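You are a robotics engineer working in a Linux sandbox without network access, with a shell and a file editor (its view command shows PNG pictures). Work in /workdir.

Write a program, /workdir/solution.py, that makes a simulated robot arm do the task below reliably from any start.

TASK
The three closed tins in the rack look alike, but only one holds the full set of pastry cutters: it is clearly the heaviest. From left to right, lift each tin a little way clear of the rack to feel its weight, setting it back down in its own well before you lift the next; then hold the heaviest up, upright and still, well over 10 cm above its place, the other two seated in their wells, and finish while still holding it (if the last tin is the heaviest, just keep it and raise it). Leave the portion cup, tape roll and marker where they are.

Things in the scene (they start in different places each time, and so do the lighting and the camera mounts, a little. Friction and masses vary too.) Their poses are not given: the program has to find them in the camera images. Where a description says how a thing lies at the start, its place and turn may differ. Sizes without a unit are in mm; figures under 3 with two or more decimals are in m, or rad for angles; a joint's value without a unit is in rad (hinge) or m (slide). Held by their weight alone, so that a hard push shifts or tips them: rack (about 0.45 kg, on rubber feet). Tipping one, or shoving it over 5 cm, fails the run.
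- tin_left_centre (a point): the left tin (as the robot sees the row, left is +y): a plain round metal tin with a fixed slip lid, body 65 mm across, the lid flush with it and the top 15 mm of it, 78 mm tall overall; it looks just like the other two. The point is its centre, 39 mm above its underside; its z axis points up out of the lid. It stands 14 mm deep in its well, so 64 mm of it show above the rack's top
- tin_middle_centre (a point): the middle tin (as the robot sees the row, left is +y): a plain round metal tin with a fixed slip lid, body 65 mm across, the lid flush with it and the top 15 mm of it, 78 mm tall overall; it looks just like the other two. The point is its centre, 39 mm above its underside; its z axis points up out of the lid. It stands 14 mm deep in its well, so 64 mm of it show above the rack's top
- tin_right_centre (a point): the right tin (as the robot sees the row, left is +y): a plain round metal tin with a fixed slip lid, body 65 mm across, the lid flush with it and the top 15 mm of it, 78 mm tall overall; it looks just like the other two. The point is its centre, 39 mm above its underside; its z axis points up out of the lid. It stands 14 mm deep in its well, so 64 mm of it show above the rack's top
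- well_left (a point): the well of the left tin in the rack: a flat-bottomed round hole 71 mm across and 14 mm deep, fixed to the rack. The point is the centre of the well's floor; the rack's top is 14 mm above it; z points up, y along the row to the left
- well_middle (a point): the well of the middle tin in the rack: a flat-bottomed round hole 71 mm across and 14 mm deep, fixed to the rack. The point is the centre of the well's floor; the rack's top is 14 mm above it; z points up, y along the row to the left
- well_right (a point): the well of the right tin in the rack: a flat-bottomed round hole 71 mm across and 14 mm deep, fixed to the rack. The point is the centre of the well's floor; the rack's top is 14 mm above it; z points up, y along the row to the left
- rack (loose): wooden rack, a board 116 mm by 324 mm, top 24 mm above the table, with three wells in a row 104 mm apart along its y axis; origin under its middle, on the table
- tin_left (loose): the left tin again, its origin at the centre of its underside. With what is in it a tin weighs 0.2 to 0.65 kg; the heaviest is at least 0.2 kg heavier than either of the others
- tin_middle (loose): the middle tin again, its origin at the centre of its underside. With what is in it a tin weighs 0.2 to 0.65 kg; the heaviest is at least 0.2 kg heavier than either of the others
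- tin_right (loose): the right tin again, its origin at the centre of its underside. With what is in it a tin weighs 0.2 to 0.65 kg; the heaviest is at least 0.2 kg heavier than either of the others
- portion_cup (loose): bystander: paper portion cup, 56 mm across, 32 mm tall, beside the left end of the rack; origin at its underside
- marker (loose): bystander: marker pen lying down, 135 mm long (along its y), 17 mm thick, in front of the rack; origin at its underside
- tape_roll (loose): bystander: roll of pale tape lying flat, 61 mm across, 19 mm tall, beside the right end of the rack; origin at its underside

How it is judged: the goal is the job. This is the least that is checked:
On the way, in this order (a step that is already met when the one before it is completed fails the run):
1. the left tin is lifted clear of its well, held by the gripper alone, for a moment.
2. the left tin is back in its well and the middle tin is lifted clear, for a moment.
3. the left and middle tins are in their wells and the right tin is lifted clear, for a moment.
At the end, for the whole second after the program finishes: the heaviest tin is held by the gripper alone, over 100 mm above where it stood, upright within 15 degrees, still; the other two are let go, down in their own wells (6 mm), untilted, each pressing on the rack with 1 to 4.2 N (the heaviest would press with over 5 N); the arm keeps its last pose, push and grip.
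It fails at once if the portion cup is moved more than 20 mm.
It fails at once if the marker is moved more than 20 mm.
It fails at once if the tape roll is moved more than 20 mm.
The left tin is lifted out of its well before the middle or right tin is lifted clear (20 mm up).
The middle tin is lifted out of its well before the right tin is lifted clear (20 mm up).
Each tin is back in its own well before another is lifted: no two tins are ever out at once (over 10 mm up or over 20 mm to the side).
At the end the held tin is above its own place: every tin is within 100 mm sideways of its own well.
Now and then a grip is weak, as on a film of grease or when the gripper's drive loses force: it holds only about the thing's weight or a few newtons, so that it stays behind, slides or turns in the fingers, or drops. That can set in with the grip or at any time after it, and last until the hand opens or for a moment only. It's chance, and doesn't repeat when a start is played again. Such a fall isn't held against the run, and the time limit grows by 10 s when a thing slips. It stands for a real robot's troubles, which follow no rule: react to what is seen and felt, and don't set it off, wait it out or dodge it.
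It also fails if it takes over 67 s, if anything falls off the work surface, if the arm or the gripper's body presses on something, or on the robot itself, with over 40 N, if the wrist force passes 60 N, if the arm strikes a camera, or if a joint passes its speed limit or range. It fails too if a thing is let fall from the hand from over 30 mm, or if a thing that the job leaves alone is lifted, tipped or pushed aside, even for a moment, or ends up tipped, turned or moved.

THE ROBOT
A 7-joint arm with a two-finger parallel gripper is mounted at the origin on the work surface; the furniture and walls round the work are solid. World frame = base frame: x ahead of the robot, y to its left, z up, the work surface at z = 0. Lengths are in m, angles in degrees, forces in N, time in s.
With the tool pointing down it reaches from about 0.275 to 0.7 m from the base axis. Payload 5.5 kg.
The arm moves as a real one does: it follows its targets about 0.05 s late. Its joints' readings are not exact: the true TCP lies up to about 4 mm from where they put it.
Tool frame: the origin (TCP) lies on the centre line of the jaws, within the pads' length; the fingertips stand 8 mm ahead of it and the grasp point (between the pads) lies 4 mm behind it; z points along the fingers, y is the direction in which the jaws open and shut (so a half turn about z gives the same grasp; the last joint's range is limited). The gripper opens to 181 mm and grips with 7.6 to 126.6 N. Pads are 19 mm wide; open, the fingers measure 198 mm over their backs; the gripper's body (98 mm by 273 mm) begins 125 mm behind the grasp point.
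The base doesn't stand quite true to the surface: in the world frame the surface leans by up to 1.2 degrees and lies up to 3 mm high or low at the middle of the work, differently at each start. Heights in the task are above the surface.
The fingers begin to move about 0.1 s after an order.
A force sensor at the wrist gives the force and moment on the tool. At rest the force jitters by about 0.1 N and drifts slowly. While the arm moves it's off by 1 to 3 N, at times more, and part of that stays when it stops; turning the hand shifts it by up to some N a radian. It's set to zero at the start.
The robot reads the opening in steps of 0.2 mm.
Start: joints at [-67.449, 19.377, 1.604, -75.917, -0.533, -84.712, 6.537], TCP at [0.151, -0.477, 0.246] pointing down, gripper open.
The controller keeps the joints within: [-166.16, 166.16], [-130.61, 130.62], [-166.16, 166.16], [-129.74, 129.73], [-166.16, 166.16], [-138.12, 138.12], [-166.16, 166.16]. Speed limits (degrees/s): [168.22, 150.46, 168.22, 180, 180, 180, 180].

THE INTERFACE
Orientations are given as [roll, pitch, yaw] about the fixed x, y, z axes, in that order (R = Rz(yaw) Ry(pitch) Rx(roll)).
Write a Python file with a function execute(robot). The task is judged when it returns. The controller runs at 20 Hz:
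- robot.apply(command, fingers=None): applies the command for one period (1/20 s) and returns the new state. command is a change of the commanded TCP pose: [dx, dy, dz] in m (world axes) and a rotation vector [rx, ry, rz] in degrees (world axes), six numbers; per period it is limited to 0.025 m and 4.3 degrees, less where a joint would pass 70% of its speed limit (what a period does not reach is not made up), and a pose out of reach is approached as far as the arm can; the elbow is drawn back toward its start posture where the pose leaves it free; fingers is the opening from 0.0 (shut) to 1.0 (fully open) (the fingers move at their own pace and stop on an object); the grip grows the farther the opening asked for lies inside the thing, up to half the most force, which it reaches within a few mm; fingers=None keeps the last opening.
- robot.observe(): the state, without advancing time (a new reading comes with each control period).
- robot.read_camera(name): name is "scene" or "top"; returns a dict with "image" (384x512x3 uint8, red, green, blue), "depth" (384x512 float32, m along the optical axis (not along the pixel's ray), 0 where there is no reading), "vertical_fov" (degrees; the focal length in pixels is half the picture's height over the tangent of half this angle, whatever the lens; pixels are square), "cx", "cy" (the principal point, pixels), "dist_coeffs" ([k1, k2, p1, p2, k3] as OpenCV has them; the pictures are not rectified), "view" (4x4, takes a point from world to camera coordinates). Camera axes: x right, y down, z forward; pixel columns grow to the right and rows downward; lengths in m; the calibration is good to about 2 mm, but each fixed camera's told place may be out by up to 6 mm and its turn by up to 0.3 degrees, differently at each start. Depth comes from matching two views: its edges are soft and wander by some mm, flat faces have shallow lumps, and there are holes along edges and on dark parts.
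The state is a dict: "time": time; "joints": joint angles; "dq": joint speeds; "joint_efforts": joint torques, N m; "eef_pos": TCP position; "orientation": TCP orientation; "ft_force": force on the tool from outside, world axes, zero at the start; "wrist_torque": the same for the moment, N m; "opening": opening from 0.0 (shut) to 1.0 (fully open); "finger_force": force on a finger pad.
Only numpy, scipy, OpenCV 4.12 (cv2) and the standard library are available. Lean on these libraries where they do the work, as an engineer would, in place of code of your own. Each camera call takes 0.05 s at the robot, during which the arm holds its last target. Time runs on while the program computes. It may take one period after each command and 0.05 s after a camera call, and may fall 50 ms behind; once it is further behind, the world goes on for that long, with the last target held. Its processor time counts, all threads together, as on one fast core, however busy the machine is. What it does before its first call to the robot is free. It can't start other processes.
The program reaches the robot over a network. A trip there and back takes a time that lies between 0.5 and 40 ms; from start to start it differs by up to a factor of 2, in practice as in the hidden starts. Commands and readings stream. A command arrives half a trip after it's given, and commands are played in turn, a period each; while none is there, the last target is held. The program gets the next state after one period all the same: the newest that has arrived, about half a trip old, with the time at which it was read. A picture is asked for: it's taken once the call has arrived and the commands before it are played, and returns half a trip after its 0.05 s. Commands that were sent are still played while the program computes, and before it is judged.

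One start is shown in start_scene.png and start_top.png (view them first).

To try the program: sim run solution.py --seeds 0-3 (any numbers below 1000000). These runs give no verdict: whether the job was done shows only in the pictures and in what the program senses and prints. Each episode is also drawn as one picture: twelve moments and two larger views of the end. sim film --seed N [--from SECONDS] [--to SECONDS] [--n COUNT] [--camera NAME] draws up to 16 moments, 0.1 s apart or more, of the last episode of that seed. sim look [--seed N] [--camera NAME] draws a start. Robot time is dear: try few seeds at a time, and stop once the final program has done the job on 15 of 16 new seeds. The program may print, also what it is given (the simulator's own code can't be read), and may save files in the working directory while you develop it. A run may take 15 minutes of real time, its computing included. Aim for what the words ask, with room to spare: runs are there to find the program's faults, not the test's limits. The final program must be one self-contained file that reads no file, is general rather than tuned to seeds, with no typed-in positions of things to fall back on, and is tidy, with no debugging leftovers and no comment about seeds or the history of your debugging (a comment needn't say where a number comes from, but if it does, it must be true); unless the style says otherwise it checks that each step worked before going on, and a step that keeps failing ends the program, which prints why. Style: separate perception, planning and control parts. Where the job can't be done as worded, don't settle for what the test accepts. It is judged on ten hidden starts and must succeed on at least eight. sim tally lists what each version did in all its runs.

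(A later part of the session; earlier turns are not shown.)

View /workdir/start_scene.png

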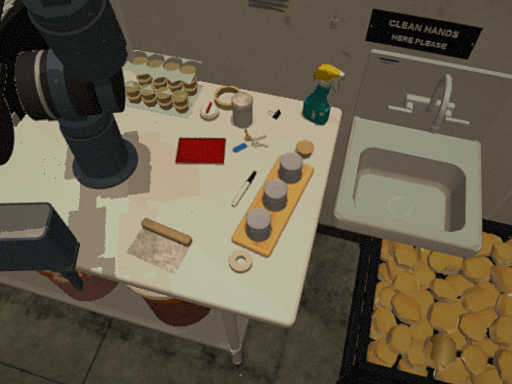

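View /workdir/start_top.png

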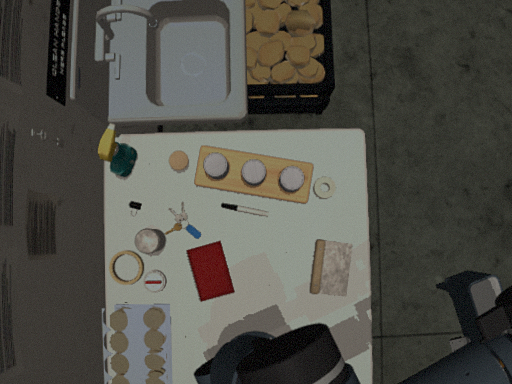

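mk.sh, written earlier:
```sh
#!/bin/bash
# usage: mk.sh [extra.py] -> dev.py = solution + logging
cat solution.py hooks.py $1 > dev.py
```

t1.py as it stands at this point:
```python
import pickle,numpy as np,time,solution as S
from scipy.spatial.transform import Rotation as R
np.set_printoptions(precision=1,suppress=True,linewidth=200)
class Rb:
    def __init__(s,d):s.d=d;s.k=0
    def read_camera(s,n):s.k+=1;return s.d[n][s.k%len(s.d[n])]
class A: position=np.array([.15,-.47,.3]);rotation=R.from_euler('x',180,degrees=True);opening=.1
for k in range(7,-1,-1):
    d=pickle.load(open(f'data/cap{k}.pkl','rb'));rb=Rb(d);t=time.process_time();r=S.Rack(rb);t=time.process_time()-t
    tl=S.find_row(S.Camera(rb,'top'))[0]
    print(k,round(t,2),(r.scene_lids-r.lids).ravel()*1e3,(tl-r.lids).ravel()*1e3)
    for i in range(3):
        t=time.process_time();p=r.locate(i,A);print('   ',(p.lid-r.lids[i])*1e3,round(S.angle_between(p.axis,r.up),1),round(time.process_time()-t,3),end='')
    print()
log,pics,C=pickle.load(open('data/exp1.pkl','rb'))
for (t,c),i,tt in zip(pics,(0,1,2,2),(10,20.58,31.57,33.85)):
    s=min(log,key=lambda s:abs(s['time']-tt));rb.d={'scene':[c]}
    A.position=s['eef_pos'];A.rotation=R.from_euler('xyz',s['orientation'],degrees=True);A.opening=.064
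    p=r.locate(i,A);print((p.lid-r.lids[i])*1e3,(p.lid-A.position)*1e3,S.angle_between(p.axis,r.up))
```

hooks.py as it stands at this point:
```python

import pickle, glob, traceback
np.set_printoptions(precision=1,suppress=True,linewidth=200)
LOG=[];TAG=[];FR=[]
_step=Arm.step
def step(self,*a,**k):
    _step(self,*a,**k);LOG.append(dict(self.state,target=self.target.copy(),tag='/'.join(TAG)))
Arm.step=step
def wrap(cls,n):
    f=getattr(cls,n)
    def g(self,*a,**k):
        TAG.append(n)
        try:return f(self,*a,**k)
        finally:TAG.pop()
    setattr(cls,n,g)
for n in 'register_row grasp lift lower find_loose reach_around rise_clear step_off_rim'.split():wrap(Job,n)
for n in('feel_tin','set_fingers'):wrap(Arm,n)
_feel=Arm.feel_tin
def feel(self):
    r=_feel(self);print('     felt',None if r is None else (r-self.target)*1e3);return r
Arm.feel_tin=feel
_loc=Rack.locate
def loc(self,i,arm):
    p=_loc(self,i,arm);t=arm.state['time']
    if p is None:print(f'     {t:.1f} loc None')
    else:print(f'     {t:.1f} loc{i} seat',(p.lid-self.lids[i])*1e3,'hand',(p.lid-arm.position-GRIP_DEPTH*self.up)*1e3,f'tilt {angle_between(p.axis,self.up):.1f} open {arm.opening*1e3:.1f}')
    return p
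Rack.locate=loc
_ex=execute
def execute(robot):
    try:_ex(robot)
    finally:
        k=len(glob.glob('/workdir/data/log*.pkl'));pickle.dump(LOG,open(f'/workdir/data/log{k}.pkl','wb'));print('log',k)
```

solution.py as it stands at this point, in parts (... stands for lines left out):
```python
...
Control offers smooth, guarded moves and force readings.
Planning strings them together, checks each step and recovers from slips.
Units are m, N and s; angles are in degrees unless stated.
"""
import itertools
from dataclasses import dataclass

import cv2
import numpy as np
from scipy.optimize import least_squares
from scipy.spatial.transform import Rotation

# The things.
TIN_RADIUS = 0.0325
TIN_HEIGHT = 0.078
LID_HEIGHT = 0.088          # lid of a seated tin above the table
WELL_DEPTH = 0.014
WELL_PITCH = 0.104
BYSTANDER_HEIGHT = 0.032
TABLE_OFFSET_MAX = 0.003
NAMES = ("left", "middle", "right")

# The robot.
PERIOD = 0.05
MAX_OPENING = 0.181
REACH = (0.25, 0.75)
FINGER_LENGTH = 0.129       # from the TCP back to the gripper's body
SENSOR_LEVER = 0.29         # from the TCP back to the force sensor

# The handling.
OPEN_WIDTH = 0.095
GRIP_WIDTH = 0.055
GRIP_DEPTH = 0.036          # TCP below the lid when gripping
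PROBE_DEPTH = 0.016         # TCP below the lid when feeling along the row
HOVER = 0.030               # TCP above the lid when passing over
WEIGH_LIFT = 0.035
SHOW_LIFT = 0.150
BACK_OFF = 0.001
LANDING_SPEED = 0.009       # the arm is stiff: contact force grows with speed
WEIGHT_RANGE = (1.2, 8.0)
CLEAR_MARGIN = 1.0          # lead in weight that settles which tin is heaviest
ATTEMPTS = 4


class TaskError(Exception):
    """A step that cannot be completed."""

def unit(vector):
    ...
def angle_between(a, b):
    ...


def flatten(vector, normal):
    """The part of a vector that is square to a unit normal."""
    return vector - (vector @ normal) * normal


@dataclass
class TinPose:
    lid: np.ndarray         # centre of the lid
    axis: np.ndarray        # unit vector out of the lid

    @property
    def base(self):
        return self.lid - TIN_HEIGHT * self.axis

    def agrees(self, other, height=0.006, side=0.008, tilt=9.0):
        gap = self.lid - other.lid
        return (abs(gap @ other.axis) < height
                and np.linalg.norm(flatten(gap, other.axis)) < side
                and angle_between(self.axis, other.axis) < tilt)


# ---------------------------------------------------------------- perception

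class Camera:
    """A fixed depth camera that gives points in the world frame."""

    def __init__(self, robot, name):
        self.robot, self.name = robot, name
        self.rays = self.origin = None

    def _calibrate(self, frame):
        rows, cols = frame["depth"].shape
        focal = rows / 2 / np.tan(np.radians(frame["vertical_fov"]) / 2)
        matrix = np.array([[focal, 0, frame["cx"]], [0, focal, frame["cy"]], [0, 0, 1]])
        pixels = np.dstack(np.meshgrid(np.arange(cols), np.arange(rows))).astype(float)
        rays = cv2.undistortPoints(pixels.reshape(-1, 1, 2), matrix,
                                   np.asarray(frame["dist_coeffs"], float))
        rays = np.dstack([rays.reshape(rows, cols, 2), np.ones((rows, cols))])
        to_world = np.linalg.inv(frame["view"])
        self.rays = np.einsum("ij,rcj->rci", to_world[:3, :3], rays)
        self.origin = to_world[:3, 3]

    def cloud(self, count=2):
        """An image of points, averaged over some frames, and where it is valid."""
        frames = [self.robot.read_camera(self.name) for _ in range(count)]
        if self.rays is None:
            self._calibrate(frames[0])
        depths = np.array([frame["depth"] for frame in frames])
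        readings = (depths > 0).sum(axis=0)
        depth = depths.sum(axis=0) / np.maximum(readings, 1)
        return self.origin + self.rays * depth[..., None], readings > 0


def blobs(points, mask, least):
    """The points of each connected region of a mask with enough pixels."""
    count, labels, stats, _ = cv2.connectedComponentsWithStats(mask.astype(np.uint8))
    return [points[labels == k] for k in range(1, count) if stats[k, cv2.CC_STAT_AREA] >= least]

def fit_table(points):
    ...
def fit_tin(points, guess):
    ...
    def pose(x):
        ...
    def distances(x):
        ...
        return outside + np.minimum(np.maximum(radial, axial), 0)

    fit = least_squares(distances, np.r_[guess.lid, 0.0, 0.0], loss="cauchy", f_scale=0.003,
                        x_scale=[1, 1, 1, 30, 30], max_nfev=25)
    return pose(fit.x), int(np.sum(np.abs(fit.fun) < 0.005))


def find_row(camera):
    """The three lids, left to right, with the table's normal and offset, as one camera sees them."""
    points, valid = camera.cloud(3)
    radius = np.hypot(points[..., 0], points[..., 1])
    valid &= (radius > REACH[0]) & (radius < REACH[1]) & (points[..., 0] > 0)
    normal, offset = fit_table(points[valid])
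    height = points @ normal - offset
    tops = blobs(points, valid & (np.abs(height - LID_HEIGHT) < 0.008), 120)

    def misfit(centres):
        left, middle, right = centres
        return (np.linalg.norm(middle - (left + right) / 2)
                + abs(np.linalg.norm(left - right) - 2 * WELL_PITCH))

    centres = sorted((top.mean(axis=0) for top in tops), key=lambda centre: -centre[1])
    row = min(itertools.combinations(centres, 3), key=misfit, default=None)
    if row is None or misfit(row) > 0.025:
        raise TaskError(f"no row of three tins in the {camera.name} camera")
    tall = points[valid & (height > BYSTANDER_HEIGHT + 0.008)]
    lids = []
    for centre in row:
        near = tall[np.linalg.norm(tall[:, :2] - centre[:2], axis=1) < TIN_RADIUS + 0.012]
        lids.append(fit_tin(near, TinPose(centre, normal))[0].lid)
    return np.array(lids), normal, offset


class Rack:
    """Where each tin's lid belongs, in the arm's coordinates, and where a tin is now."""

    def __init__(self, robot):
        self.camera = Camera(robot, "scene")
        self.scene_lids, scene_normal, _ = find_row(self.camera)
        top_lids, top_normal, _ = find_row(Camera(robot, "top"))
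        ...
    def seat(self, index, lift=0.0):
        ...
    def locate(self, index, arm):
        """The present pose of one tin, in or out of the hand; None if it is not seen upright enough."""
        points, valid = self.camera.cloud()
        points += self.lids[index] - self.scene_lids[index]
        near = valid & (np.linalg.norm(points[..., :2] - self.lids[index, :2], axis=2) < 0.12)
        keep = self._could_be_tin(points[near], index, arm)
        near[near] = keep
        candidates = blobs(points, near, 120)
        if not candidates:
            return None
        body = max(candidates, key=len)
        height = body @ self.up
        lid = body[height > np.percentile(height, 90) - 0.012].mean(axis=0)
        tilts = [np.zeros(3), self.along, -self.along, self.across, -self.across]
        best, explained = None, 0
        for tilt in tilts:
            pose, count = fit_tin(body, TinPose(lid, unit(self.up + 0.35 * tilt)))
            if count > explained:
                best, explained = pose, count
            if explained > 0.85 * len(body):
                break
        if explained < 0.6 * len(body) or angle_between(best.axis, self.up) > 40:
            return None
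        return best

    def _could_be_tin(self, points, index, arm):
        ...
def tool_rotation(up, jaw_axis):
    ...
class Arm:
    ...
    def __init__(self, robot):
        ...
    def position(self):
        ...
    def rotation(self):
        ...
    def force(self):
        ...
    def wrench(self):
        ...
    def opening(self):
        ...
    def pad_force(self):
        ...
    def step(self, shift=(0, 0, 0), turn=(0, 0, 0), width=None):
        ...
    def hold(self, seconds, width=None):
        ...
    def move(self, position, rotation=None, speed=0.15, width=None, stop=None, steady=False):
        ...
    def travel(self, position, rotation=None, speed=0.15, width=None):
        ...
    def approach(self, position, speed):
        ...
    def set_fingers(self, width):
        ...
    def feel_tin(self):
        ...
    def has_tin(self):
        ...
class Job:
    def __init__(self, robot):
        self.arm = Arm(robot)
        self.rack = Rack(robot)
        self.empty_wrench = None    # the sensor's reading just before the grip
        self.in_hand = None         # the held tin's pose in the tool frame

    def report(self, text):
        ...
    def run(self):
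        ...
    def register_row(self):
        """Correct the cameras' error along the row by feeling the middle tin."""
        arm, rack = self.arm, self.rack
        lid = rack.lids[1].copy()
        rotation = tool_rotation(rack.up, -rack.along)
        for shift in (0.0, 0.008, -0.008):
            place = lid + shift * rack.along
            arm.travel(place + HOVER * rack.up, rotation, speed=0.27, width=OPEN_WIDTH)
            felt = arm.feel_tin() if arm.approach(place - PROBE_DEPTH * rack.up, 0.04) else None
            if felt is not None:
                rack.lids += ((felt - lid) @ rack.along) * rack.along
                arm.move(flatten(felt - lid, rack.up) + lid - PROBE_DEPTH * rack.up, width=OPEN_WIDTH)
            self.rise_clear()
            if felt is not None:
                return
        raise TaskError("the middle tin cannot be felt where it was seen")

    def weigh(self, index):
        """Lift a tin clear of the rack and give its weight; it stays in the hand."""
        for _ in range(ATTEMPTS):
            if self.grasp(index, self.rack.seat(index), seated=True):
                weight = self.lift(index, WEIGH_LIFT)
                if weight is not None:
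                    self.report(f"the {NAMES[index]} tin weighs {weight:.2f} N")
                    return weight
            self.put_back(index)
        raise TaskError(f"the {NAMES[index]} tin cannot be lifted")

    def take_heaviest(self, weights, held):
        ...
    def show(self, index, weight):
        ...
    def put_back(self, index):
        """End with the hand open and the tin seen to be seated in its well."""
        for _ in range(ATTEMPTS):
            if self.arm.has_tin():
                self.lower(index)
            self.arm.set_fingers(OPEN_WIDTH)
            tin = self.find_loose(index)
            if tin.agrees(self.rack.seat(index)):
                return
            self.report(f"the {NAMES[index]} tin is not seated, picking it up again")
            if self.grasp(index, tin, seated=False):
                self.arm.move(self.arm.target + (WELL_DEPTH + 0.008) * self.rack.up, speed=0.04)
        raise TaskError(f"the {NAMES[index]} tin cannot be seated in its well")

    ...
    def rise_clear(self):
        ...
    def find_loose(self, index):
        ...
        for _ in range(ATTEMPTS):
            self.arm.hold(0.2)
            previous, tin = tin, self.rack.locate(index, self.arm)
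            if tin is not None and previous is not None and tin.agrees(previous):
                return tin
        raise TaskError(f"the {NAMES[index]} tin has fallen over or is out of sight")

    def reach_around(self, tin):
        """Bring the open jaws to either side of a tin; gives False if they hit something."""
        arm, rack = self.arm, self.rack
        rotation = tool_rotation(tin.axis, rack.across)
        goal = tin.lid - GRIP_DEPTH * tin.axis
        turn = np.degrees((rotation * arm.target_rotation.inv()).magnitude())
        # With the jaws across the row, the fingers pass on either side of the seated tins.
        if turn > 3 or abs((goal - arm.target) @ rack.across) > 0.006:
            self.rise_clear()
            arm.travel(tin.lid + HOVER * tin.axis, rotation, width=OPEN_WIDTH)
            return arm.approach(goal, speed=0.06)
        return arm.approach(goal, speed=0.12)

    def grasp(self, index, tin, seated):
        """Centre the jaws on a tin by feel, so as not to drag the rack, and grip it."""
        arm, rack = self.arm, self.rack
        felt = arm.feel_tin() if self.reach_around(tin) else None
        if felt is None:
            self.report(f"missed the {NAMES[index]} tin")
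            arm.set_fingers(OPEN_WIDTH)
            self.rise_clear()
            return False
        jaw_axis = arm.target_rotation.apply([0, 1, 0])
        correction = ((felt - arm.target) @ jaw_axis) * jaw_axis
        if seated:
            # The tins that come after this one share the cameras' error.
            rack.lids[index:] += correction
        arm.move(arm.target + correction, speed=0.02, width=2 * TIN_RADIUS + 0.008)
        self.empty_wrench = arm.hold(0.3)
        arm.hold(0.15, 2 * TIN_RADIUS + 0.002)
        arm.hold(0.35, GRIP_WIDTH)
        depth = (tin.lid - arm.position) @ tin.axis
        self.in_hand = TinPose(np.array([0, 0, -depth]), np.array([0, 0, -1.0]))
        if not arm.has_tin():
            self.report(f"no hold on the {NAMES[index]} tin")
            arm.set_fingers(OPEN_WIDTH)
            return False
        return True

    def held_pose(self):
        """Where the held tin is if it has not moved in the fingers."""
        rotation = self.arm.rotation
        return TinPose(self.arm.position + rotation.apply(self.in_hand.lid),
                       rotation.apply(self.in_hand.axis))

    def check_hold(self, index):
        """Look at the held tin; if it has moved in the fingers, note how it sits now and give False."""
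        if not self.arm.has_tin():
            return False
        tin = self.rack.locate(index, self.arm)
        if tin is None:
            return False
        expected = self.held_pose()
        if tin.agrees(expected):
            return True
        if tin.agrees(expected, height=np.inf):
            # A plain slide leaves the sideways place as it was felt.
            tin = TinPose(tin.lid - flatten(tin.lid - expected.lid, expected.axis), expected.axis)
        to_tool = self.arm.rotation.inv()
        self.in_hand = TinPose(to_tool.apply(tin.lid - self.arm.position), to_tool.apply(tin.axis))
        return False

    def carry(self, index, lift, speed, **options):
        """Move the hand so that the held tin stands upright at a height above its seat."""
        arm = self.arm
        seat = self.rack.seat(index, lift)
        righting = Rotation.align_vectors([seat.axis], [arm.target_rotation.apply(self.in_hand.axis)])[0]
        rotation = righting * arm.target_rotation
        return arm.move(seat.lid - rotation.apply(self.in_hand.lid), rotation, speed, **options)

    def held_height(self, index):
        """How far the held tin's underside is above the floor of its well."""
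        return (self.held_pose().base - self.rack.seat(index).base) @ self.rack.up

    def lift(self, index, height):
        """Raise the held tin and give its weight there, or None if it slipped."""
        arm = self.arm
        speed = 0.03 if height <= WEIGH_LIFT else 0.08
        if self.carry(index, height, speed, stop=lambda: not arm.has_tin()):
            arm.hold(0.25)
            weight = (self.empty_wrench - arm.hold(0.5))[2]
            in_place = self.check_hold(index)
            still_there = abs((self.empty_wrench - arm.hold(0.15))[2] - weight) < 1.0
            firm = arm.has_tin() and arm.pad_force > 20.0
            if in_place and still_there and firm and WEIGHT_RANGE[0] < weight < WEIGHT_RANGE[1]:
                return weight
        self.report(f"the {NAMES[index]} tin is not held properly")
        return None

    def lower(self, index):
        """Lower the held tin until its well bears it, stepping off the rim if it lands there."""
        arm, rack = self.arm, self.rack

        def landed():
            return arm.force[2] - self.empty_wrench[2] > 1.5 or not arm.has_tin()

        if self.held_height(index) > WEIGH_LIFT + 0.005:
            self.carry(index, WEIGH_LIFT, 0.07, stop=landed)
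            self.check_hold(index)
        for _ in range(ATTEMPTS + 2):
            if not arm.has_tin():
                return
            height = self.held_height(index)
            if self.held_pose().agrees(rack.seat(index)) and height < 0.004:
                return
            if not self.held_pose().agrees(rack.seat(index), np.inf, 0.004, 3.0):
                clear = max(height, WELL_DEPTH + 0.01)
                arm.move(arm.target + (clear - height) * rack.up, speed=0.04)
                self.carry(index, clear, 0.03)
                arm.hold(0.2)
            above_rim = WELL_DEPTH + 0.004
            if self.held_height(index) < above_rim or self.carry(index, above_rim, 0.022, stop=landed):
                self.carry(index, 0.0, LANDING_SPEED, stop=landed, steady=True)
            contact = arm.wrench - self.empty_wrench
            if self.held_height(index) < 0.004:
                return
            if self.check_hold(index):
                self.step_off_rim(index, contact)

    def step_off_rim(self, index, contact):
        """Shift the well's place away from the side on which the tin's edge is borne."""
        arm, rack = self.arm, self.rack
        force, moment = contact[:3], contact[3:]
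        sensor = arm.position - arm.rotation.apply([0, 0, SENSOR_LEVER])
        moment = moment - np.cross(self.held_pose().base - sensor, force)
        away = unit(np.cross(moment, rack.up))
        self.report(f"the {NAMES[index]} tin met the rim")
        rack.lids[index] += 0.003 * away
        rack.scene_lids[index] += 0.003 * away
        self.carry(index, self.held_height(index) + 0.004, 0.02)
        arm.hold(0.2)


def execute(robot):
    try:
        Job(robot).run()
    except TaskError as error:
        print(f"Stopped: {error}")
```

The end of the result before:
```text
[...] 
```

```bash
cd /workdir; python - <<'E'
s=open('solution.py').read()
def rep(a,b):
    global s
    assert s.count(a)==1,a
    s=s.replace(a,b)
rep("def agrees(self, other, height=0.006,","def agrees(self, other, height=0.004,")
rep("LANDING_SPEED = 0.009 ","LANDING_SPEED = 0.011 ")
rep("angle_between(best.axis, self.up) > 40","angle_between(best.axis, self.up) > 45")
i=s.index("    def reach_around");s=s[:i]+'''    def reach_around(self, tin):
        """Bring the open jaws to either side of a tin; gives False if they hit something."""
        arm, rack = self.arm, self.rack
        rotation = tool_rotation(tin.axis, rack.across)
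        # A leaning tin is gripped higher up, to keep the lower finger off the rack.
        depth = max(GRIP_DEPTH - OPEN_WIDTH / 2 * abs(tin.axis @ rack.across), PROBE_DEPTH)
        goal = tin.lid - depth * tin.axis
        turn = np.degrees((rotation * arm.target_rotation.inv()).magnitude())
        if turn < 3 and abs((goal - arm.target) @ rack.across) < 0.006:
            # With the jaws across the row, the fingers pass on either side of the seated tins.
            return arm.approach(goal, speed=0.1)
        self.rise_clear()
        arm.travel(tin.lid + HOVER * tin.axis, rotation, width=OPEN_WIDTH)
        return arm.approach(goal, speed=0.05)

    def grasp(self, index, tin, seated):
        """Centre the jaws on a tin by feel, so as not to drag the rack, and grip it."""
        arm, rack = self.arm, self.rack
        felt = arm.feel_tin() if self.reach_around(tin) else None
        if felt is None:
            self.report(f"missed the {NAMES[index]} tin")
            arm.set_fingers(OPEN_WIDTH)
            self.rise_clear()
            return False
        jaw_axis = arm.target_rotation.apply([0, 1, 0])
        correction = ((felt - arm.target) @ jaw_axis) * jaw_axis
        if seated:
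            # The tins that come after this one share the cameras' error.
            rack.lids[index:] += correction
        arm.move(arm.target + correction, speed=0.02, width=2 * TIN_RADIUS + 0.008)
        self.empty_wrench = arm.hold(0.3)
        arm.hold(0.15, 2 * TIN_RADIUS + 0.002)
        # Aim just above the present height, or the arm's settling presses the tin into the rack.
        rise = (arm.position - arm.target) @ rack.up + BACK_OFF
        arm.step(max(rise, 0.0) * rack.up, width=GRIP_WIDTH)
        arm.hold(0.2)
        depth = (tin.lid - arm.position) @ tin.axis
        self.in_hand = TinPose(np.array([0, 0, -depth]), np.array([0, 0, -1.0]))
        if not arm.has_tin():
            self.report(f"no hold on the {NAMES[index]} tin")
            arm.set_fingers(OPEN_WIDTH)
            return False
        return True

    def held_pose(self):
        """Where the held tin is if it has not moved in the fingers since it was last seen."""
        rotation = self.arm.rotation
        return TinPose(self.arm.position + rotation.apply(self.in_hand.lid),
                       rotation.apply(self.in_hand.axis))

    def note_held_pose(self, tin):
        to_tool = self.arm.rotation.inv()
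        self.in_hand = TinPose(to_tool.apply(tin.lid - self.arm.position), to_tool.apply(tin.axis))

    def held_height(self, index):
        """How far the held tin's underside is above the floor of its well."""
        return (self.held_pose().base - self.rack.seat(index).base) @ self.rack.up

    def check_hold(self, index):
        """Look at the held tin and note any slide or turn in the fingers; False if it is not seen held."""
        tin = self.rack.locate(index, self.arm) if self.arm.has_tin() else None
        if tin is None:
            return False
        expected = self.held_pose()
        slide = (tin.lid - expected.lid) @ expected.axis
        if not tin.agrees(expected, height=np.inf, side=0.014):
            self.note_held_pose(tin)
        elif abs(slide) > 0.003:
            # After a plain slide, the sideways place that was felt is better than the one seen.
            self.note_held_pose(TinPose(expected.lid + slide * expected.axis, expected.axis))
        return True

    def carry(self, index, lift, speed, **options):
        """Move the hand so that the held tin stands upright at a height above its seat."""
        arm = self.arm
        seat = self.rack.seat(index, lift)
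        righting = Rotation.align_vectors([seat.axis], [arm.target_rotation.apply(self.in_hand.axis)])[0]
        rotation = righting * arm.target_rotation
        return arm.move(seat.lid - rotation.apply(self.in_hand.lid), rotation, speed, **options)

    def lift(self, index, height):
        """Raise the held tin and give its weight there, or None if it slipped."""
        arm = self.arm
        speed = 0.03 if height <= WEIGH_LIFT else 0.08
        if self.carry(index, height, speed, stop=lambda: not arm.has_tin()):
            arm.hold(0.25)
            weight = (self.empty_wrench - arm.hold(0.5))[2]
            in_place = (self.check_hold(index)
                        and self.held_pose().agrees(self.rack.seat(index, height), height=0.008))
            steady = abs((self.empty_wrench - arm.hold(0.15))[2] - weight) < 1.0
            firm = arm.has_tin() and arm.pad_force > FIRM_GRIP
            if in_place and steady and firm and WEIGHT_RANGE[0] < weight < WEIGHT_RANGE[1]:
                return weight
        self.report(f"the {NAMES[index]} tin is not held properly")
        return None

    def lower(self, index):
        """Lower the held tin until the rack bears it, stepping off the rim if it lands there."""
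        arm, rack = self.arm, self.rack

        def landed():
            return arm.force[2] - self.empty_wrench[2] > 1.5 or not arm.has_tin()

        def done():
            return not arm.has_tin() or self.held_height(index) < WELL_DEPTH / 3

        if self.held_height(index) > 2 * WEIGH_LIFT:
            self.carry(index, WEIGH_LIFT + WELL_DEPTH, 0.07, stop=landed)
            self.check_hold(index)
        contact = None
        for _ in range(ATTEMPTS + 1):
            if done():
                return
            if contact is not None:
                self.note_rim_contact(index, contact)
            if contact is not None or not self.held_pose().agrees(rack.seat(index), np.inf, 0.004, 3.0):
                # Line up well above the rim, so that the descent is even by the time it gets there.
                height = self.held_height(index)
                clear = max(height, 2 * WELL_DEPTH)
                arm.move(arm.target + (clear - height) * rack.up, speed=0.04)
                self.carry(index, clear, 0.03)
            self.carry(index, 0.0, LANDING_SPEED, stop=landed, steady=True)
            if done():
                return
            contact = arm.wrench - self.empty_wrench
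            self.check_hold(index)
            if self.held_height(index) > 1.5 * WELL_DEPTH:
                contact = None
        if not done() and contact is None:
            raise TaskError(f"the {NAMES[index]} tin cannot be lowered to the rack")

    def note_rim_contact(self, index, contact):
        """The held tin lies further toward the side on which the rim bears it than was thought."""
        self.report(f"the {NAMES[index]} tin met the rim")
        tin = self.held_pose()
        force, moment = contact[:3], contact[3:]
        sensor = self.arm.position - self.arm.rotation.apply([0, 0, SENSOR_LEVER])
        moment_at_base = moment - np.cross(tin.base - sensor, force)
        side = unit(np.cross(self.rack.up, moment_at_base))
        self.note_held_pose(TinPose(tin.lid + RIM_STEP * side, tin.axis))


def execute(robot):
    try:
        Job(robot).run()
    except TaskError as error:
        print(f"Stopped: {error}")
'''
rep("BACK_OFF = 0.001\n","BACK_OFF = 0.001\nRIM_STEP = 0.004\nFIRM_GRIP = 20.0\n")
rep("self.arm.move(self.arm.target + (WELL_DEPTH + 0.008) * self.rack.up, speed=0.04)",
    "rise = WEIGH_LIFT - self.held_height(index)\n                self.arm.move(self.arm.target + rise * self.rack.up, speed=0.03)\n                self.check_hold(index)")
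open('solution.py','w').write(s)
E
sed -i 's/step_off_rim/put_back/' hooks.py
cat > f1.py <<'E'

# faults: rim misalignment on left (along) and middle (across); perched right tin
_lower=Job.lower;CNT=[0]
def lower(self,i):
    CNT[0]+=1;n=CNT[0];r=self.rack
    if n in(1,2):
        t=self.held_pose();d=0.007*r.along if n==1 else -0.006*r.across
        print('  INJECT believed offset',d*1e3);self.note_held_pose(TinPose(t.lid+d,t.axis))
    if n==3:
        d=0.006*r.along+0.006*r.across;print('  INJECT perch',d*1e3)
        self.arm.move(self.arm.target+d-0.017*r.up,speed=.02);self.arm.hold(.3);self.arm.set_fingers(OPEN_WIDTH);return
    _lower(self,i)
Job.lower=lower
_rim=Job.note_rim_contact
def rim(self,i,c):
    a=self.held_pose().lid;_rim(self,i,c);print('     rim',c[:3],c[3:]*10,'->',(self.held_pose().lid-a)*1e3)
Job.note_rim_contact=rim
E
./mk.sh f1.py; sim run dev.py --seeds 4
```

```text
seed 4: stopped at 77.00 s: out of time (77.0 s, 0.17 s of it while the program computed)
  peaks (forces smoothed over 0.04 s; joint_speed as a share of its limit): {'wrist_N': 21.99, 'joint_speed': 0.45}
  printed:
         felt [1.  1.1 0.4]
         felt [ 6.7 -1.7  0.3]
         13.8 loc0 seat [ 4.8  0.8 36.7] hand [2.8 0.7 0. ] tilt 1.3 open 63.9
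     14.1 s  the left tin weighs 5.69 N
      INJECT believed offset [ 1.5  6.8 -0.1]
         17.0 loc0 seat [ 2.5 -0.8 11.6] hand [ 3.6  6.2 -1.9] tilt 10.7 open 63.0
     17.0 s  the left tin met the rim
         rim [-3.6  1.3 13.7] [ 1.1 10.7 -0.2] -> [ 2.6 -3.1 -0. ]
         19.6 loc0 seat [-1.8  1.5 13.8] hand [ 3.5 -1.4 -0.6] tilt 3.9 open 63.0
     19.6 s  the left tin met the rim
         rim [-1.5 -0.7 10.6] [ 1.  11.   1.2] -> [-3.9 -1.   0.1]
         22.0 loc0 seat [ 2.9  2.9 13.2] hand [ 4.2 -0.8 -1.2] tilt 2.2 open 63.0
     22.0 s  the left tin met the rim
         rim [-3.2 -1.3  1.5] [-4.5  8.4  1.3] -> [ 3.7 -1.5 -0.1]
         24.5 loc0 seat [-3.6  5.3 12.1] hand [ 1.4 -0.1 -1.8] tilt 1.8 open 63.0
     24.5 s  the left tin met the rim
         rim [-2.3 -1.4 10.3] [2.1 7.4 1.9] -> [-0.5  4.  -0. ]
         27.0 loc0 seat [-0.4  2.2 12. ] hand [ 3.9  0.7 -1.3] tilt 1.1 open 63.0
         27.5 loc0 seat [-6.   3.5  0.6] hand [ -1.    2.1 -12.6] tilt 3.7 open 92.5
         felt [-2.1  0.1  0.2]
         34.9 loc1 seat [-5.2 -1.8 36. ] hand [-5.9 -1.7 -0.8] tilt 1.9 open 63.6
     35.3 s  the middle tin weighs 2.13 N
      INJECT believed offset [ 5.9 -1.3 -0.1]
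         38.1 loc1 seat [-9.2  0.1 13.1] hand [-3.8 -0.8 -0.9] tilt 2.5 open 63.6
     38.1 s  the middle tin met the rim
         rim [ 2.  -0.8 -3.2] [-0.6 -6.9  0.1] -> [ 0.7  3.9 -0. ]
         41.9 loc1 seat [-11.7  -1.6   1.6] hand [-3.9  1.1 -0.4] tilt 4.1 open 92.6
         43.4 loc1 seat [-10.4  -1.6   0.7] hand [ -14.7   -2.1 -118.1] tilt 1.0 open 94.9
     43.4 s  the middle tin is not seated, picking it up again
         felt [ 2.7 -1.   0.3]
         49.0 loc1 seat [-10.3  -1.9  35.7] hand [-3.8  0.4 -1.2] tilt 1.5 open 63.6
      INJECT perch [-4.6  7.1  0. ]
         51.0 loc1 seat [ 0.3 -8.8  5.6] hand [ 11.8 -13.1 -14.7] tilt 16.6 open 94.9
         52.3 loc1 seat [-13.4   1.8   0.2] hand [ -16.9    0.7 -116.4] tilt 1.6 open 94.9
         52.7 loc1 seat [-14.6   3.7   0.6] hand [ -17.2    3.3 -115.9] tilt 2.8 open 94.9
     52.7 s  the middle tin is not seated, picking it up again
         felt [ 4.7 -0.3  0.2]
         58.8 loc1 seat [-9.7  2.5 35. ] hand [-3.   0.2 -2.3] tilt 2.3 open 63.9
         61.7 loc1 seat [-3.3 -0.8 15.4] hand [-5.2 -1.7 -1.3] tilt 1.8 open 63.9
     61.7 s  the middle tin met the rim
         rim [-3.9  2.3 19.9] [4.2 9.1 0.1] -> [ 3.3 -2.2 -0. ]
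         63.9 loc1 seat [-4.7  1.9 14.2] hand [-3.4 -1.4 -1.8] tilt 0.8 open 63.9
     63.9 s  the middle tin met the rim
         rim [-1.9 -1.8 10.5] [-5.5  3.2 -0.3] -> [ 3.9  1.1 -0.1]
         67.6 loc1 seat [-13.4   3.8   0.1] hand [-6.7  1.9 -2.4] tilt 5.2 open 92.8
         69.0 loc1 seat [-13.4   2.5   0.2] hand [ -19.3    1.1 -118. ] tilt 2.7 open 94.9
     69.0 s  the middle tin is not seated, picking it up again
         felt [ 5.3 -0.3  1. ]
         75.2 loc1 seat [-10.1   2.6  37.3] hand [-5.6  1.  -1.8] tilt 2.6 open 64.1
    log 5
seed 4 drawn, picture: /workdir/pics/film_15_4.png
1 run
```

```bash
cd /workdir; python - <<'E'
s=open('solution.py').read()
def rep(a,b):
    global s
    assert s.count(a)==1,a
    s=s.replace(a,b)
def between(a,b,new):
    global s
    i=s.index(a);j=s.index(b,i);s=s[:i]+new+s[j:]
rep("SENSOR_LEVER = 0.29 ","SENSOR_LEVER = 0.265")
rep("RIM_STEP = 0.004","RIM_STEP = 0.0045")
rep("WELL_DEPTH = 0.014\n","RACK_HEIGHT = 0.024\nRACK_SIZE = (0.324, 0.116)\nWELL_DEPTH = 0.014\n")
between("class Camera:","def blobs",'''@dataclass
class Snapshot:
    colour: np.ndarray      # rows x columns x RGB
    points: np.ndarray      # rows x columns x world position
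    valid: np.ndarray       # where there is a depth reading


class Camera:
    """A fixed colour and depth camera."""

    def __init__(self, robot, name):
        self.robot, self.name = robot, name
        self.view = self.matrix = self.distortion = self.rays = self.origin = None

    def _calibrate(self, frame):
        rows, cols = frame["depth"].shape
        focal = rows / 2 / np.tan(np.radians(frame["vertical_fov"]) / 2)
        self.matrix = np.array([[focal, 0, frame["cx"]], [0, focal, frame["cy"]], [0, 0, 1]])
        self.distortion = np.asarray(frame["dist_coeffs"], float)
        self.view = np.asarray(frame["view"], float)
        pixels = np.dstack(np.meshgrid(np.arange(cols), np.arange(rows))).astype(float)
        rays = cv2.undistortPoints(pixels.reshape(-1, 1, 2), self.matrix, self.distortion)
        rays = np.dstack([rays.reshape(rows, cols, 2), np.ones((rows, cols))])
        to_world = np.linalg.inv(self.view)
        self.rays = np.einsum("ij,rcj->rci", to_world[:3, :3], rays)
        self.origin = to_world[:3, 3]

    def snapshot(self, count):
        """The mean of some frames."""
        frames = [self.robot.read_camera(self.name) for _ in range(count)]
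        if self.rays is None:
            self._calibrate(frames[0])
        depths = np.array([frame["depth"] for frame in frames])
        readings = (depths > 0).sum(axis=0)
        depth = depths.sum(axis=0) / np.maximum(readings, 1)
        colour = np.mean([frame["image"] for frame in frames], axis=0, dtype=np.float32)
        return Snapshot(colour, self.origin + self.rays * depth[..., None], readings > 0)

    def project(self, points):
        """Pixel coordinates of an array of world points."""
        turn = cv2.Rodrigues(self.view[:3, :3])[0]
        pixels = cv2.projectPoints(points.reshape(-1, 3), turn, self.view[:3, 3],
                                   self.matrix, self.distortion)[0]
        return pixels.reshape(*points.shape[:-1], 2).astype(np.float32)


''')
rep('''def find_row(camera):
    """The three lids, left to right, with the table's normal and offset, as one camera sees them."""
    points, valid = camera.cloud(3)
''','''def find_row(snapshot):
    """The three lids, left to right, and the table's normal, as one camera sees them."""
    points = snapshot.points
''')
rep("valid &= (radius > REACH[0])","valid = snapshot.valid & (radius > REACH[0])")
rep('''f"no row of three tins in the {camera.name} camera"''','"no row of three tins is in view"')
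rep("return np.array(lids), normal, offset","return np.array(lids), normal")
between("class Rack:","        candidates = blobs",'''class BoardTracker:
    """Measures how far the rack has slid, from the outline of its wood in a plan view."""

    CELL = 0.002
    MARGIN = 0.03

    def __init__(self, camera, snapshot, lids, up, along):
        self.up = up
        self.axes = self.CELL * np.array([along, np.cross(up, along)])
        cols, rows = (round((side + 2 * self.MARGIN) / self.CELL) for side in RACK_SIZE)
        centre = lids.mean(axis=0) - (LID_HEIGHT - RACK_HEIGHT) * up
        self.corner = centre - np.array([cols, rows]) / 2 @ self.axes
        cells = np.dstack(np.meshgrid(np.arange(cols), np.arange(rows)))
        self.pixels = camera.project(self.corner + cells @ self.axes)
        self.warp = np.eye(2, 3, dtype=np.float32)
        warmth, self.first_clear = self._plan_view(snapshot)
        self.levels = np.percentile(warmth[self.first_clear], [15, 85])
        self.first_wood = self._wood(warmth)

    def _plan_view(self, snapshot):
        """The warmth of the colour, which shadows hardly change, and where nothing tall is in the way."""
        red, _, blue = cv2.split(cv2.remap(snapshot.colour, self.pixels, None, cv2.INTER_LINEAR))
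        low = snapshot.valid & ((snapshot.points - self.corner) @ self.up < 0.016)
        clear = cv2.remap(cv2.medianBlur(low.astype(np.uint8), 3), self.pixels, None, cv2.INTER_NEAREST)
        return (red - blue) / (red + blue + 1), cv2.erode(clear, np.ones((11, 11), np.uint8)) > 0

    def _wood(self, warmth):
        table, wood = self.levels
        return np.clip(2 * (warmth - table) / (wood - table) - 0.5, 0, 1).astype(np.float32)

    def shifts(self, snapshot, points):
        """How far the rack has moved at each of some points since the first look; None if unclear."""
        warmth, clear = self._plan_view(snapshot)
        mask = (clear & self.first_clear).astype(np.uint8)
        criteria = (cv2.TERM_CRITERIA_COUNT | cv2.TERM_CRITERIA_EPS, 40, 1e-5)
        try:
            score, warp = cv2.findTransformECC(self.first_wood, self._wood(warmth), self.warp.copy(),
                                               cv2.MOTION_EUCLIDEAN, criteria, mask, 5)
        except cv2.error:
            return None
        if score < 0.9:
            return None
        self.warp = warp
        cells = (points - self.corner) @ self.axes.T / self.CELL ** 2
        return (cells @ warp[:, :2].T + warp[:, 2] - cells) @ self.axes


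class Rack:
    """Where each tin's lid belongs, in the arm's coordinates, and where a tin is now."""

    def __init__(self, robot):
        self.camera = Camera(robot, "scene")
        snapshot = self.camera.snapshot(3)
        self.scene_lids, scene_normal = find_row(snapshot)
        top_lids, top_normal = find_row(Camera(robot, "top").snapshot(3))
        lids = (self.scene_lids + top_lids) / 2
        self.up = unit(scene_normal + top_normal)
        self.along = unit(flatten(lids[0] - lids[2], self.up))
        self.across = np.cross(self.up, self.along)
        centre = lids.mean(axis=0)
        centre[2] = LID_HEIGHT + np.clip(centre[2] - LID_HEIGHT, -TABLE_OFFSET_MAX, TABLE_OFFSET_MAX)
        self.first_lids = centre + np.outer([1, 0, -1], self.along * WELL_PITCH)
        self.tracker = BoardTracker(self.camera, snapshot, self.scene_lids, scene_normal, self.along)
        self.slide = np.zeros((3, 3))

    @property
    def lids(self):
        return self.first_lids + self.slide

    def seat(self, index, lift=0.0):
        """The pose of a tin in its well, or straight above it."""
        return TinPose(self.lids[index] + lift * self.up, self.up)

    def follow(self, snapshot, index):
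        """Take up a slide of the rack that is more than the tracker's noise at the well in use."""
        slide = self.tracker.shifts(snapshot, self.scene_lids)
        if slide is not None and np.linalg.norm(slide[index] - self.slide[index]) > 0.0015:
            self.slide = slide

    def locate(self, index, arm):
        """The present pose of one tin, in or out of the hand; None if it is not seen standing."""
        snapshot = self.camera.snapshot(2)
        self.follow(snapshot, index)
        points = snapshot.points + (self.first_lids[index] - self.scene_lids[index])
        near = snapshot.valid & (np.linalg.norm(points[..., :2] - self.lids[index, :2], axis=2) < 0.12)
        near[near] = self._could_be_tin(points[near], index, arm)
''')
rep("near[near] = self._could_be_tin(points[near], index, arm)","near[np.nonzero(near)] = self._could_be_tin(points[near], index, arm)")
rep("rack.lids += ((felt","rack.first_lids += ((felt")
rep("""        if seated:
            # The tins that come after this one share the cameras' error.
            rack.lids[index:] += correction
""","""        if index not in self.gripped:
            # The first touch shows the cameras' error, which the tins further on share.
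            rack.first_lids[index:] += correction
            self.gripped.add(index)
""")
rep("def grasp(self, index, tin, seated)","def grasp(self, index, tin)")
rep(", seated=True","");rep(", seated=False","")
rep("        self.in_hand = None ","        self.gripped = set()\n        self.in_hand = None ")
rep("self.gripped = set()\n        self.in_hand = None         # the held tin's pose in the tool frame","self.in_hand = None         # the held tin's pose in the tool frame\n        self.gripped = set()")
between("    def note_held_pose","    def held_height",'''    def note_held_pose(self, tin):
        """Take up a new pose in the hand, as far as the jaws leave the tin free to have it."""
        to_tool = self.arm.rotation.inv()
        free = np.array([1.0, 0.0, 1.0])
        self.in_hand = TinPose(free * to_tool.apply(tin.lid - self.arm.position),
                               unit(free * to_tool.apply(tin.axis)))

''')
rep("""            if contact is not None:
                self.note_rim_contact(index, contact)
""","""            if contact is not None:
                self.note_rim_contact(index, contact)
""")
rep("""        side = unit(np.cross(self.rack.up, moment_at_base))
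        self.note_held_pose(TinPose(tin.lid + RIM_STEP * side, tin.axis))
""","""        step = RIM_STEP * unit(np.cross(self.rack.up, moment_at_base))
        # Along the row the doubt is in the tin's place in the hand, across it in the well's place.
        self.note_held_pose(TinPose(tin.lid + step, tin.axis))
        self.rack.first_lids[index] -= 0.5 * (step @ self.rack.across) * self.rack.across
""")
rep('"""The held tin lies further toward the side on which the rim bears it than was thought."""','"""Tell from the moment on which side the rim bears the tin, and aim away from that side."""')
open('solution.py','w').write(s)

s=open('t1.py').read()
s=s.replace("S.find_row(S.Camera(rb,'top'))","S.find_row(S.Camera(rb,'top').snapshot(3))").replace("print((p.lid-r.lids[i])*1e3,(p.lid-A","print(r.slide.ravel()*1e3,r.tracker.shifts(r.camera.snapshot(1),r.scene_lids).ravel()*1e3,(p.lid-r.lids[i])*1e3,(p.lid-A")
s+='''
import cv2
w,c=r.tracker._plan_view(r.camera.snapshot(1))
cv2.imwrite('z.png',cv2.resize(np.vstack([np.hstack([r.tracker.first_wood,r.tracker.first_clear]),np.hstack([r.tracker._wood(w),c])])*255,None,fx=3,fy=3))
'''
open('t1.py','w').write(s)
s=open('hooks.py').read()
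s=s.replace("_ex=execute","""_sh=BoardTracker.shifts
def sh(self,snap,p):
    r=_sh(self,snap,p);print('          rack',None if r is None else r[:,:2].ravel()*1e3);return r
BoardTracker.shifts=sh
_ex=execute""")
open('hooks.py','w').write(s)
E
python t1.py | tail -8
```

View /workdir/z.png

```text
1 0.2 [-2.4  2.6 -5.5  1.2  3.2 -2.7 -2.5  0.9 -3.7] [ 0.5 -1.8  4.6  2.6 -3.6  4.4  0.6 -1.3  2.9]
    [0.6 0.5 0.1] 3.6 0.045    [-0.7  0.5 -0.1] 2.9 0.044    [-0.1  0.5 -0.1] 1.6 0.044
0 0.21 [-2.3 -0.6  9.2 -6.4  1.2  8.9 -4.8 -0.6  8.9] [ 3.9  2.1  2.8  4.4  0.7  0.5  5.2 -2.8  2.7]
    [ 0.3  0.2 -0. ] 2.3 0.038    [ 0.9  0.6 -0. ] 2.9 0.038    [ 0.1  0.7 -0.3] 1.8 0.038
[14.4 -5.5 -0.2  9.  -3.7 -0.1  3.4 -2.2 -0. ] [14.4 -5.5 -0.2  9.  -3.7 -0.1  3.4 -2.2 -0. ] [-6.2  0.3 34.3] [-5.1  2.  39. ] 1.8819496159080054
[14.4 -5.5 -0.2  9.  -3.7 -0.1  3.4 -2.2 -0. ] [14.6 -5.7 -0.2  9.  -3.8 -0.1  3.1 -2.2 -0. ] [ 8.2  1.  38.3] [ 6.1  0.2 43.2] 1.7339252825306932
[14.4 -5.5 -0.2  9.  -3.7 -0.1  3.4 -2.2 -0. ] [12.4 -4.8 -0.1  7.8 -3.3 -0.1  3.  -2.  -0. ] [ 5.3 -0.8 35.1] [ 1.9  1.2 40. ] 1.2239873773478593
[14.4 -5.5 -0.2  9.  -3.7 -0.1  3.4 -2.2 -0. ] [15.  -5.7 -0.2  9.2 -3.8 -0.1  3.3 -2.2 -0. ] [  2.4  -2.8 147.9] [-0.  -1.  38.2] 2.9292069096511044
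[ WARN:0@6.836] global loadsave.cpp:1063 imwrite_ Unsupported depth image for selected encoder is fallbacked to CV_8U.
```

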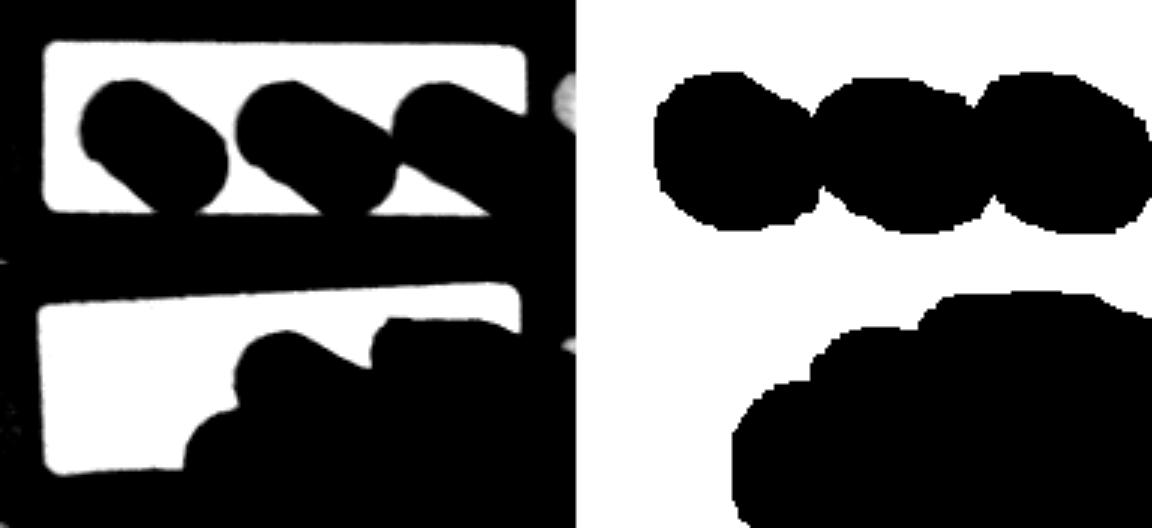

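```bash
cd /workdir; cat > rimlog.py <<'E'

_rim=Job.note_rim_contact
def rim(self,i,c):
    _rim(self,i,c);print('     rim',c[:3],c[3:]*10,'-> in hand',self.in_hand.lid*1e3)
Job.note_rim_contact=rim
E
cat rimlog.py - > f1.py <<'E'
_lower=Job.lower;CNT=[0]
def lower(self,i):
    CNT[0]+=1;n=CNT[0];r=self.rack
    if n==1:
        t=self.held_pose();d=0.006*r.along
        print('  INJECT believed offset',d*1e3);self.note_held_pose(TinPose(t.lid+d,t.axis))
    if n==2:
        d=0.008*r.along+0.006*r.across;print('  INJECT perch',d*1e3)
        self.arm.move(self.arm.target+d-0.017*r.up,speed=.02);self.arm.hold(.3);self.arm.set_fingers(OPEN_WIDTH);self.arm.hold(.3);return
    _lower(self,i)
Job.lower=lower
E
./mk.sh f1.py; sim run dev.py --seeds 6-7
```

```text
seed 6: ran (64.69 s, 0.2 s of it while the program computed)
  peaks (forces smoothed over 0.04 s; joint_speed as a share of its limit): {'wrist_N': 19.02, 'joint_speed': 0.5}
  printed:
         felt [ 0.3 -0.4  0.4]
         felt [ 0.7 -0.3  0.4]
              rack [-0.7 -0.  -0.5 -0.1 -0.2 -0.1]
         14.4 loc0 seat [ 3.6  0.  37.1] hand [ 2.   0.1 -1.3] tilt 1.9 open 64.1
     14.7 s  the left tin weighs 5.53 N
      INJECT believed offset [0.4 6.  0. ]
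              rack [-0.6 -0.1 -0.4 -0.1 -0.1 -0.1]
         17.6 loc0 seat [ 2.2 -6.1 13.7] hand [ 2.1 -0.1 -1.3] tilt 4.9 open 64.1
     17.6 s  the left tin met the rim
         rim [-4.7  8.3 18.8] [18.9 13.6 -1.4] -> in hand [ -1.6  -0.  -33.7]
              rack [-1.  -0.2 -0.7 -0.2 -0.3 -0.2]
         21.4 loc0 seat [-1.  -1.1 -0.1] hand [-0.8  0.3 -2.5] tilt 2.7 open 93.2
         felt [-1.1 -0.  -0.2]
              rack [-0.8 -0.2 -0.6 -0.2 -0.4 -0.2]
         27.1 loc1 seat [ 0.4 -0.8 35.2] hand [-0.4 -0.5 -2.3] tilt 0.9 open 64.6
     27.4 s  the middle tin weighs 2.78 N
      INJECT perch [-5.5  8.4  0.1]
              rack [-0.8 -0.2 -0.6 -0.2 -0.4 -0.2]
         29.6 loc1 seat [  8.7 -10.7   6.4] hand [ 13.9 -18.8 -14.1] tilt 15.3 open 94.9
              rack [-1.1 -0.2 -0.7 -0.2 -0.4 -0.2]
         30.8 loc1 seat [  4.5 -10.8   7. ] hand [   1.3  -10.8 -110.4] tilt 13.6 open 94.9
     30.8 s  the middle tin is not seated, picking it up again
         felt [ 2.4 -1.4 -0.2]
              rack [-0.8 -0.2 -0.5 -0.2 -0.3 -0.2]
         37.5 loc1 seat [  5.9 -12.6  34.4] hand [  1.6  -4.5 -10.5] tilt 15.3 open 64.4
              rack [-0.8 -0.2 -0.6 -0.2 -0.3 -0.2]
         40.7 loc1 seat [ 0.  -3.7 10.9] hand [ -1.4  -1.1 -10.7] tilt 2.6 open 64.4
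     40.7 s  the middle tin met the rim
         rim [-2.5 -4.   9.9] [-4.6 10.  -0.1] -> in hand [ -4.4   0.  -25.1]
              rack [-0.5 -0.2 -0.4 -0.2 -0.3 -0.2]
         44.5 loc1 seat [ 2.1  2.  -0.6] hand [  2.3   7.8 -14. ] tilt 5.0 open 93.2
         felt [-0.4 -1.1  1.2]
              rack [-0.2 -0.3 -0.3 -0.3 -0.3 -0.3]
         49.9 loc2 seat [ 3.2 -1.1 36.3] hand [ 1.2  0.9 -2. ] tilt 1.3 open 63.2
     50.3 s  the right tin weighs 2.23 N
              rack [-0.9 -0.3 -0.7 -0.3 -0.4 -0.3]
         53.9 loc2 seat [ 0.4 -1.1  0.3] hand [-0.5  1.2 -2.6] tilt 2.5 open 93.0
         felt [-0.6 -1.8  0.8]
              rack [-1.1 -0.1 -0.7 -0.1 -0.4 -0.2]
         60.5 loc0 seat [ 4.4 -1.  36.7] hand [ 2.6  0.7 -0.6] tilt 3.3 open 64.1
     60.8 s  the left tin weighs 5.16 N
              rack [-1.  -0.2 -0.7 -0.2 -0.4 -0.2]
         63.0 loc0 seat [  5.8  -1.  152.2] hand [ 2.1  1.1 -0. ] tilt 0.6 open 64.1
     63.4 s  holding up the left tin, the heaviest
    log 7
seed 7: ran (51.43 s, 0.13 s of it while the program computed)
  peaks (forces smoothed over 0.04 s; joint_speed as a share of its limit): {'wrist_N': 18.13, 'joint_speed': 0.48}
  printed:
         felt [ 0.1 -2.1  0.4]
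         felt [ 2.  -0.6  0.5]
              rack [-0.2  0.1 -0.1  0.1  0.   0.1]
         14.2 loc0 seat [ 3.5 -0.1 36.2] hand [ 2.6  0.7 -0.3] tilt 0.7 open 63.7
     14.5 s  the left tin weighs 2.98 N
      INJECT believed offset [0.8 5.9 0.1]
              rack [-0.1  0.1 -0.   0.1  0.1  0.1]
         17.3 loc0 seat [ 0.9 -5.8 13.6] hand [ 1.7  0.5 -0.1] tilt 2.6 open 63.7
     17.3 s  the left tin met the rim
         rim [-1.6  2.4 11.2] [ 3.4  5.7 -0.5] -> in hand [ -1.5   0.  -35.7]
              rack [-0.2  0.1 -0.1  0.1  0.1  0. ]
         21.1 loc0 seat [0.  0.7 0.2] hand [ 0.3  2.4 -0.2] tilt 3.3 open 93.0
         felt [ 0.9 -0.1  0.3]
              rack [-0.3  0.1 -0.2  0.1 -0.   0. ]
         26.7 loc1 seat [ 1.   2.1 36.3] hand [ 1.   3.1 -0.6] tilt 1.6 open 63.7
     27.0 s  the middle tin weighs 2.55 N
      INJECT perch [-4.9  8.7  0.1]
              rack [-0.4  0.1 -0.2  0.  -0.   0. ]
         29.2 loc1 seat [  2.6 -11.3   6.5] hand [  7.7 -19.3 -13.4] tilt 16.3 open 94.9
              rack [-0.3  0.1 -0.2  0.1 -0.   0. ]
         30.5 loc1 seat [  0.8 -14.3   5.7] hand [   0.1  -12.  -112.1] tilt 18.6 open 94.9
     30.5 s  the middle tin is not seated, picking it up again
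         felt [ 1.5 -0.7 -0.4]
              rack [-0.3  0.1 -0.2  0.1 -0.2  0.1]
         37.2 loc1 seat [  5.8 -13.6  31.4] hand [ 6.3 -6.3 -9.8] tilt 17.8 open 64.3
              rack [-0.5  0.1 -0.3  0.1 -0.   0. ]
         41.6 loc1 seat [2.7 1.2 0. ] hand [ 2.3  2.2 -9.1] tilt 2.7 open 93.2
         felt [-2.  -1.5  0.1]
              rack [-0.4  0.1 -0.9  0.1 -1.4  0.2]
         47.3 loc2 seat [ 2.1 -3.9 36.5] hand [ 1.9 -2.3 -1. ] tilt 1.3 open 64.6
     47.6 s  the right tin weighs 5.86 N
              rack [-0.6  0.1 -1.   0.1 -1.4  0.2]
         49.8 loc2 seat [  1.4  -5.3 153.5] hand [ 1.8 -1.5  0.7] tilt 1.0 open 64.6
     50.1 s  holding up the right tin, the heaviest
    log 6
seed 6 drawn, picture: /workdir/pics/film_17_6.png
seed 7 drawn, picture: /workdir/pics/film_17_7.png
2 run
```

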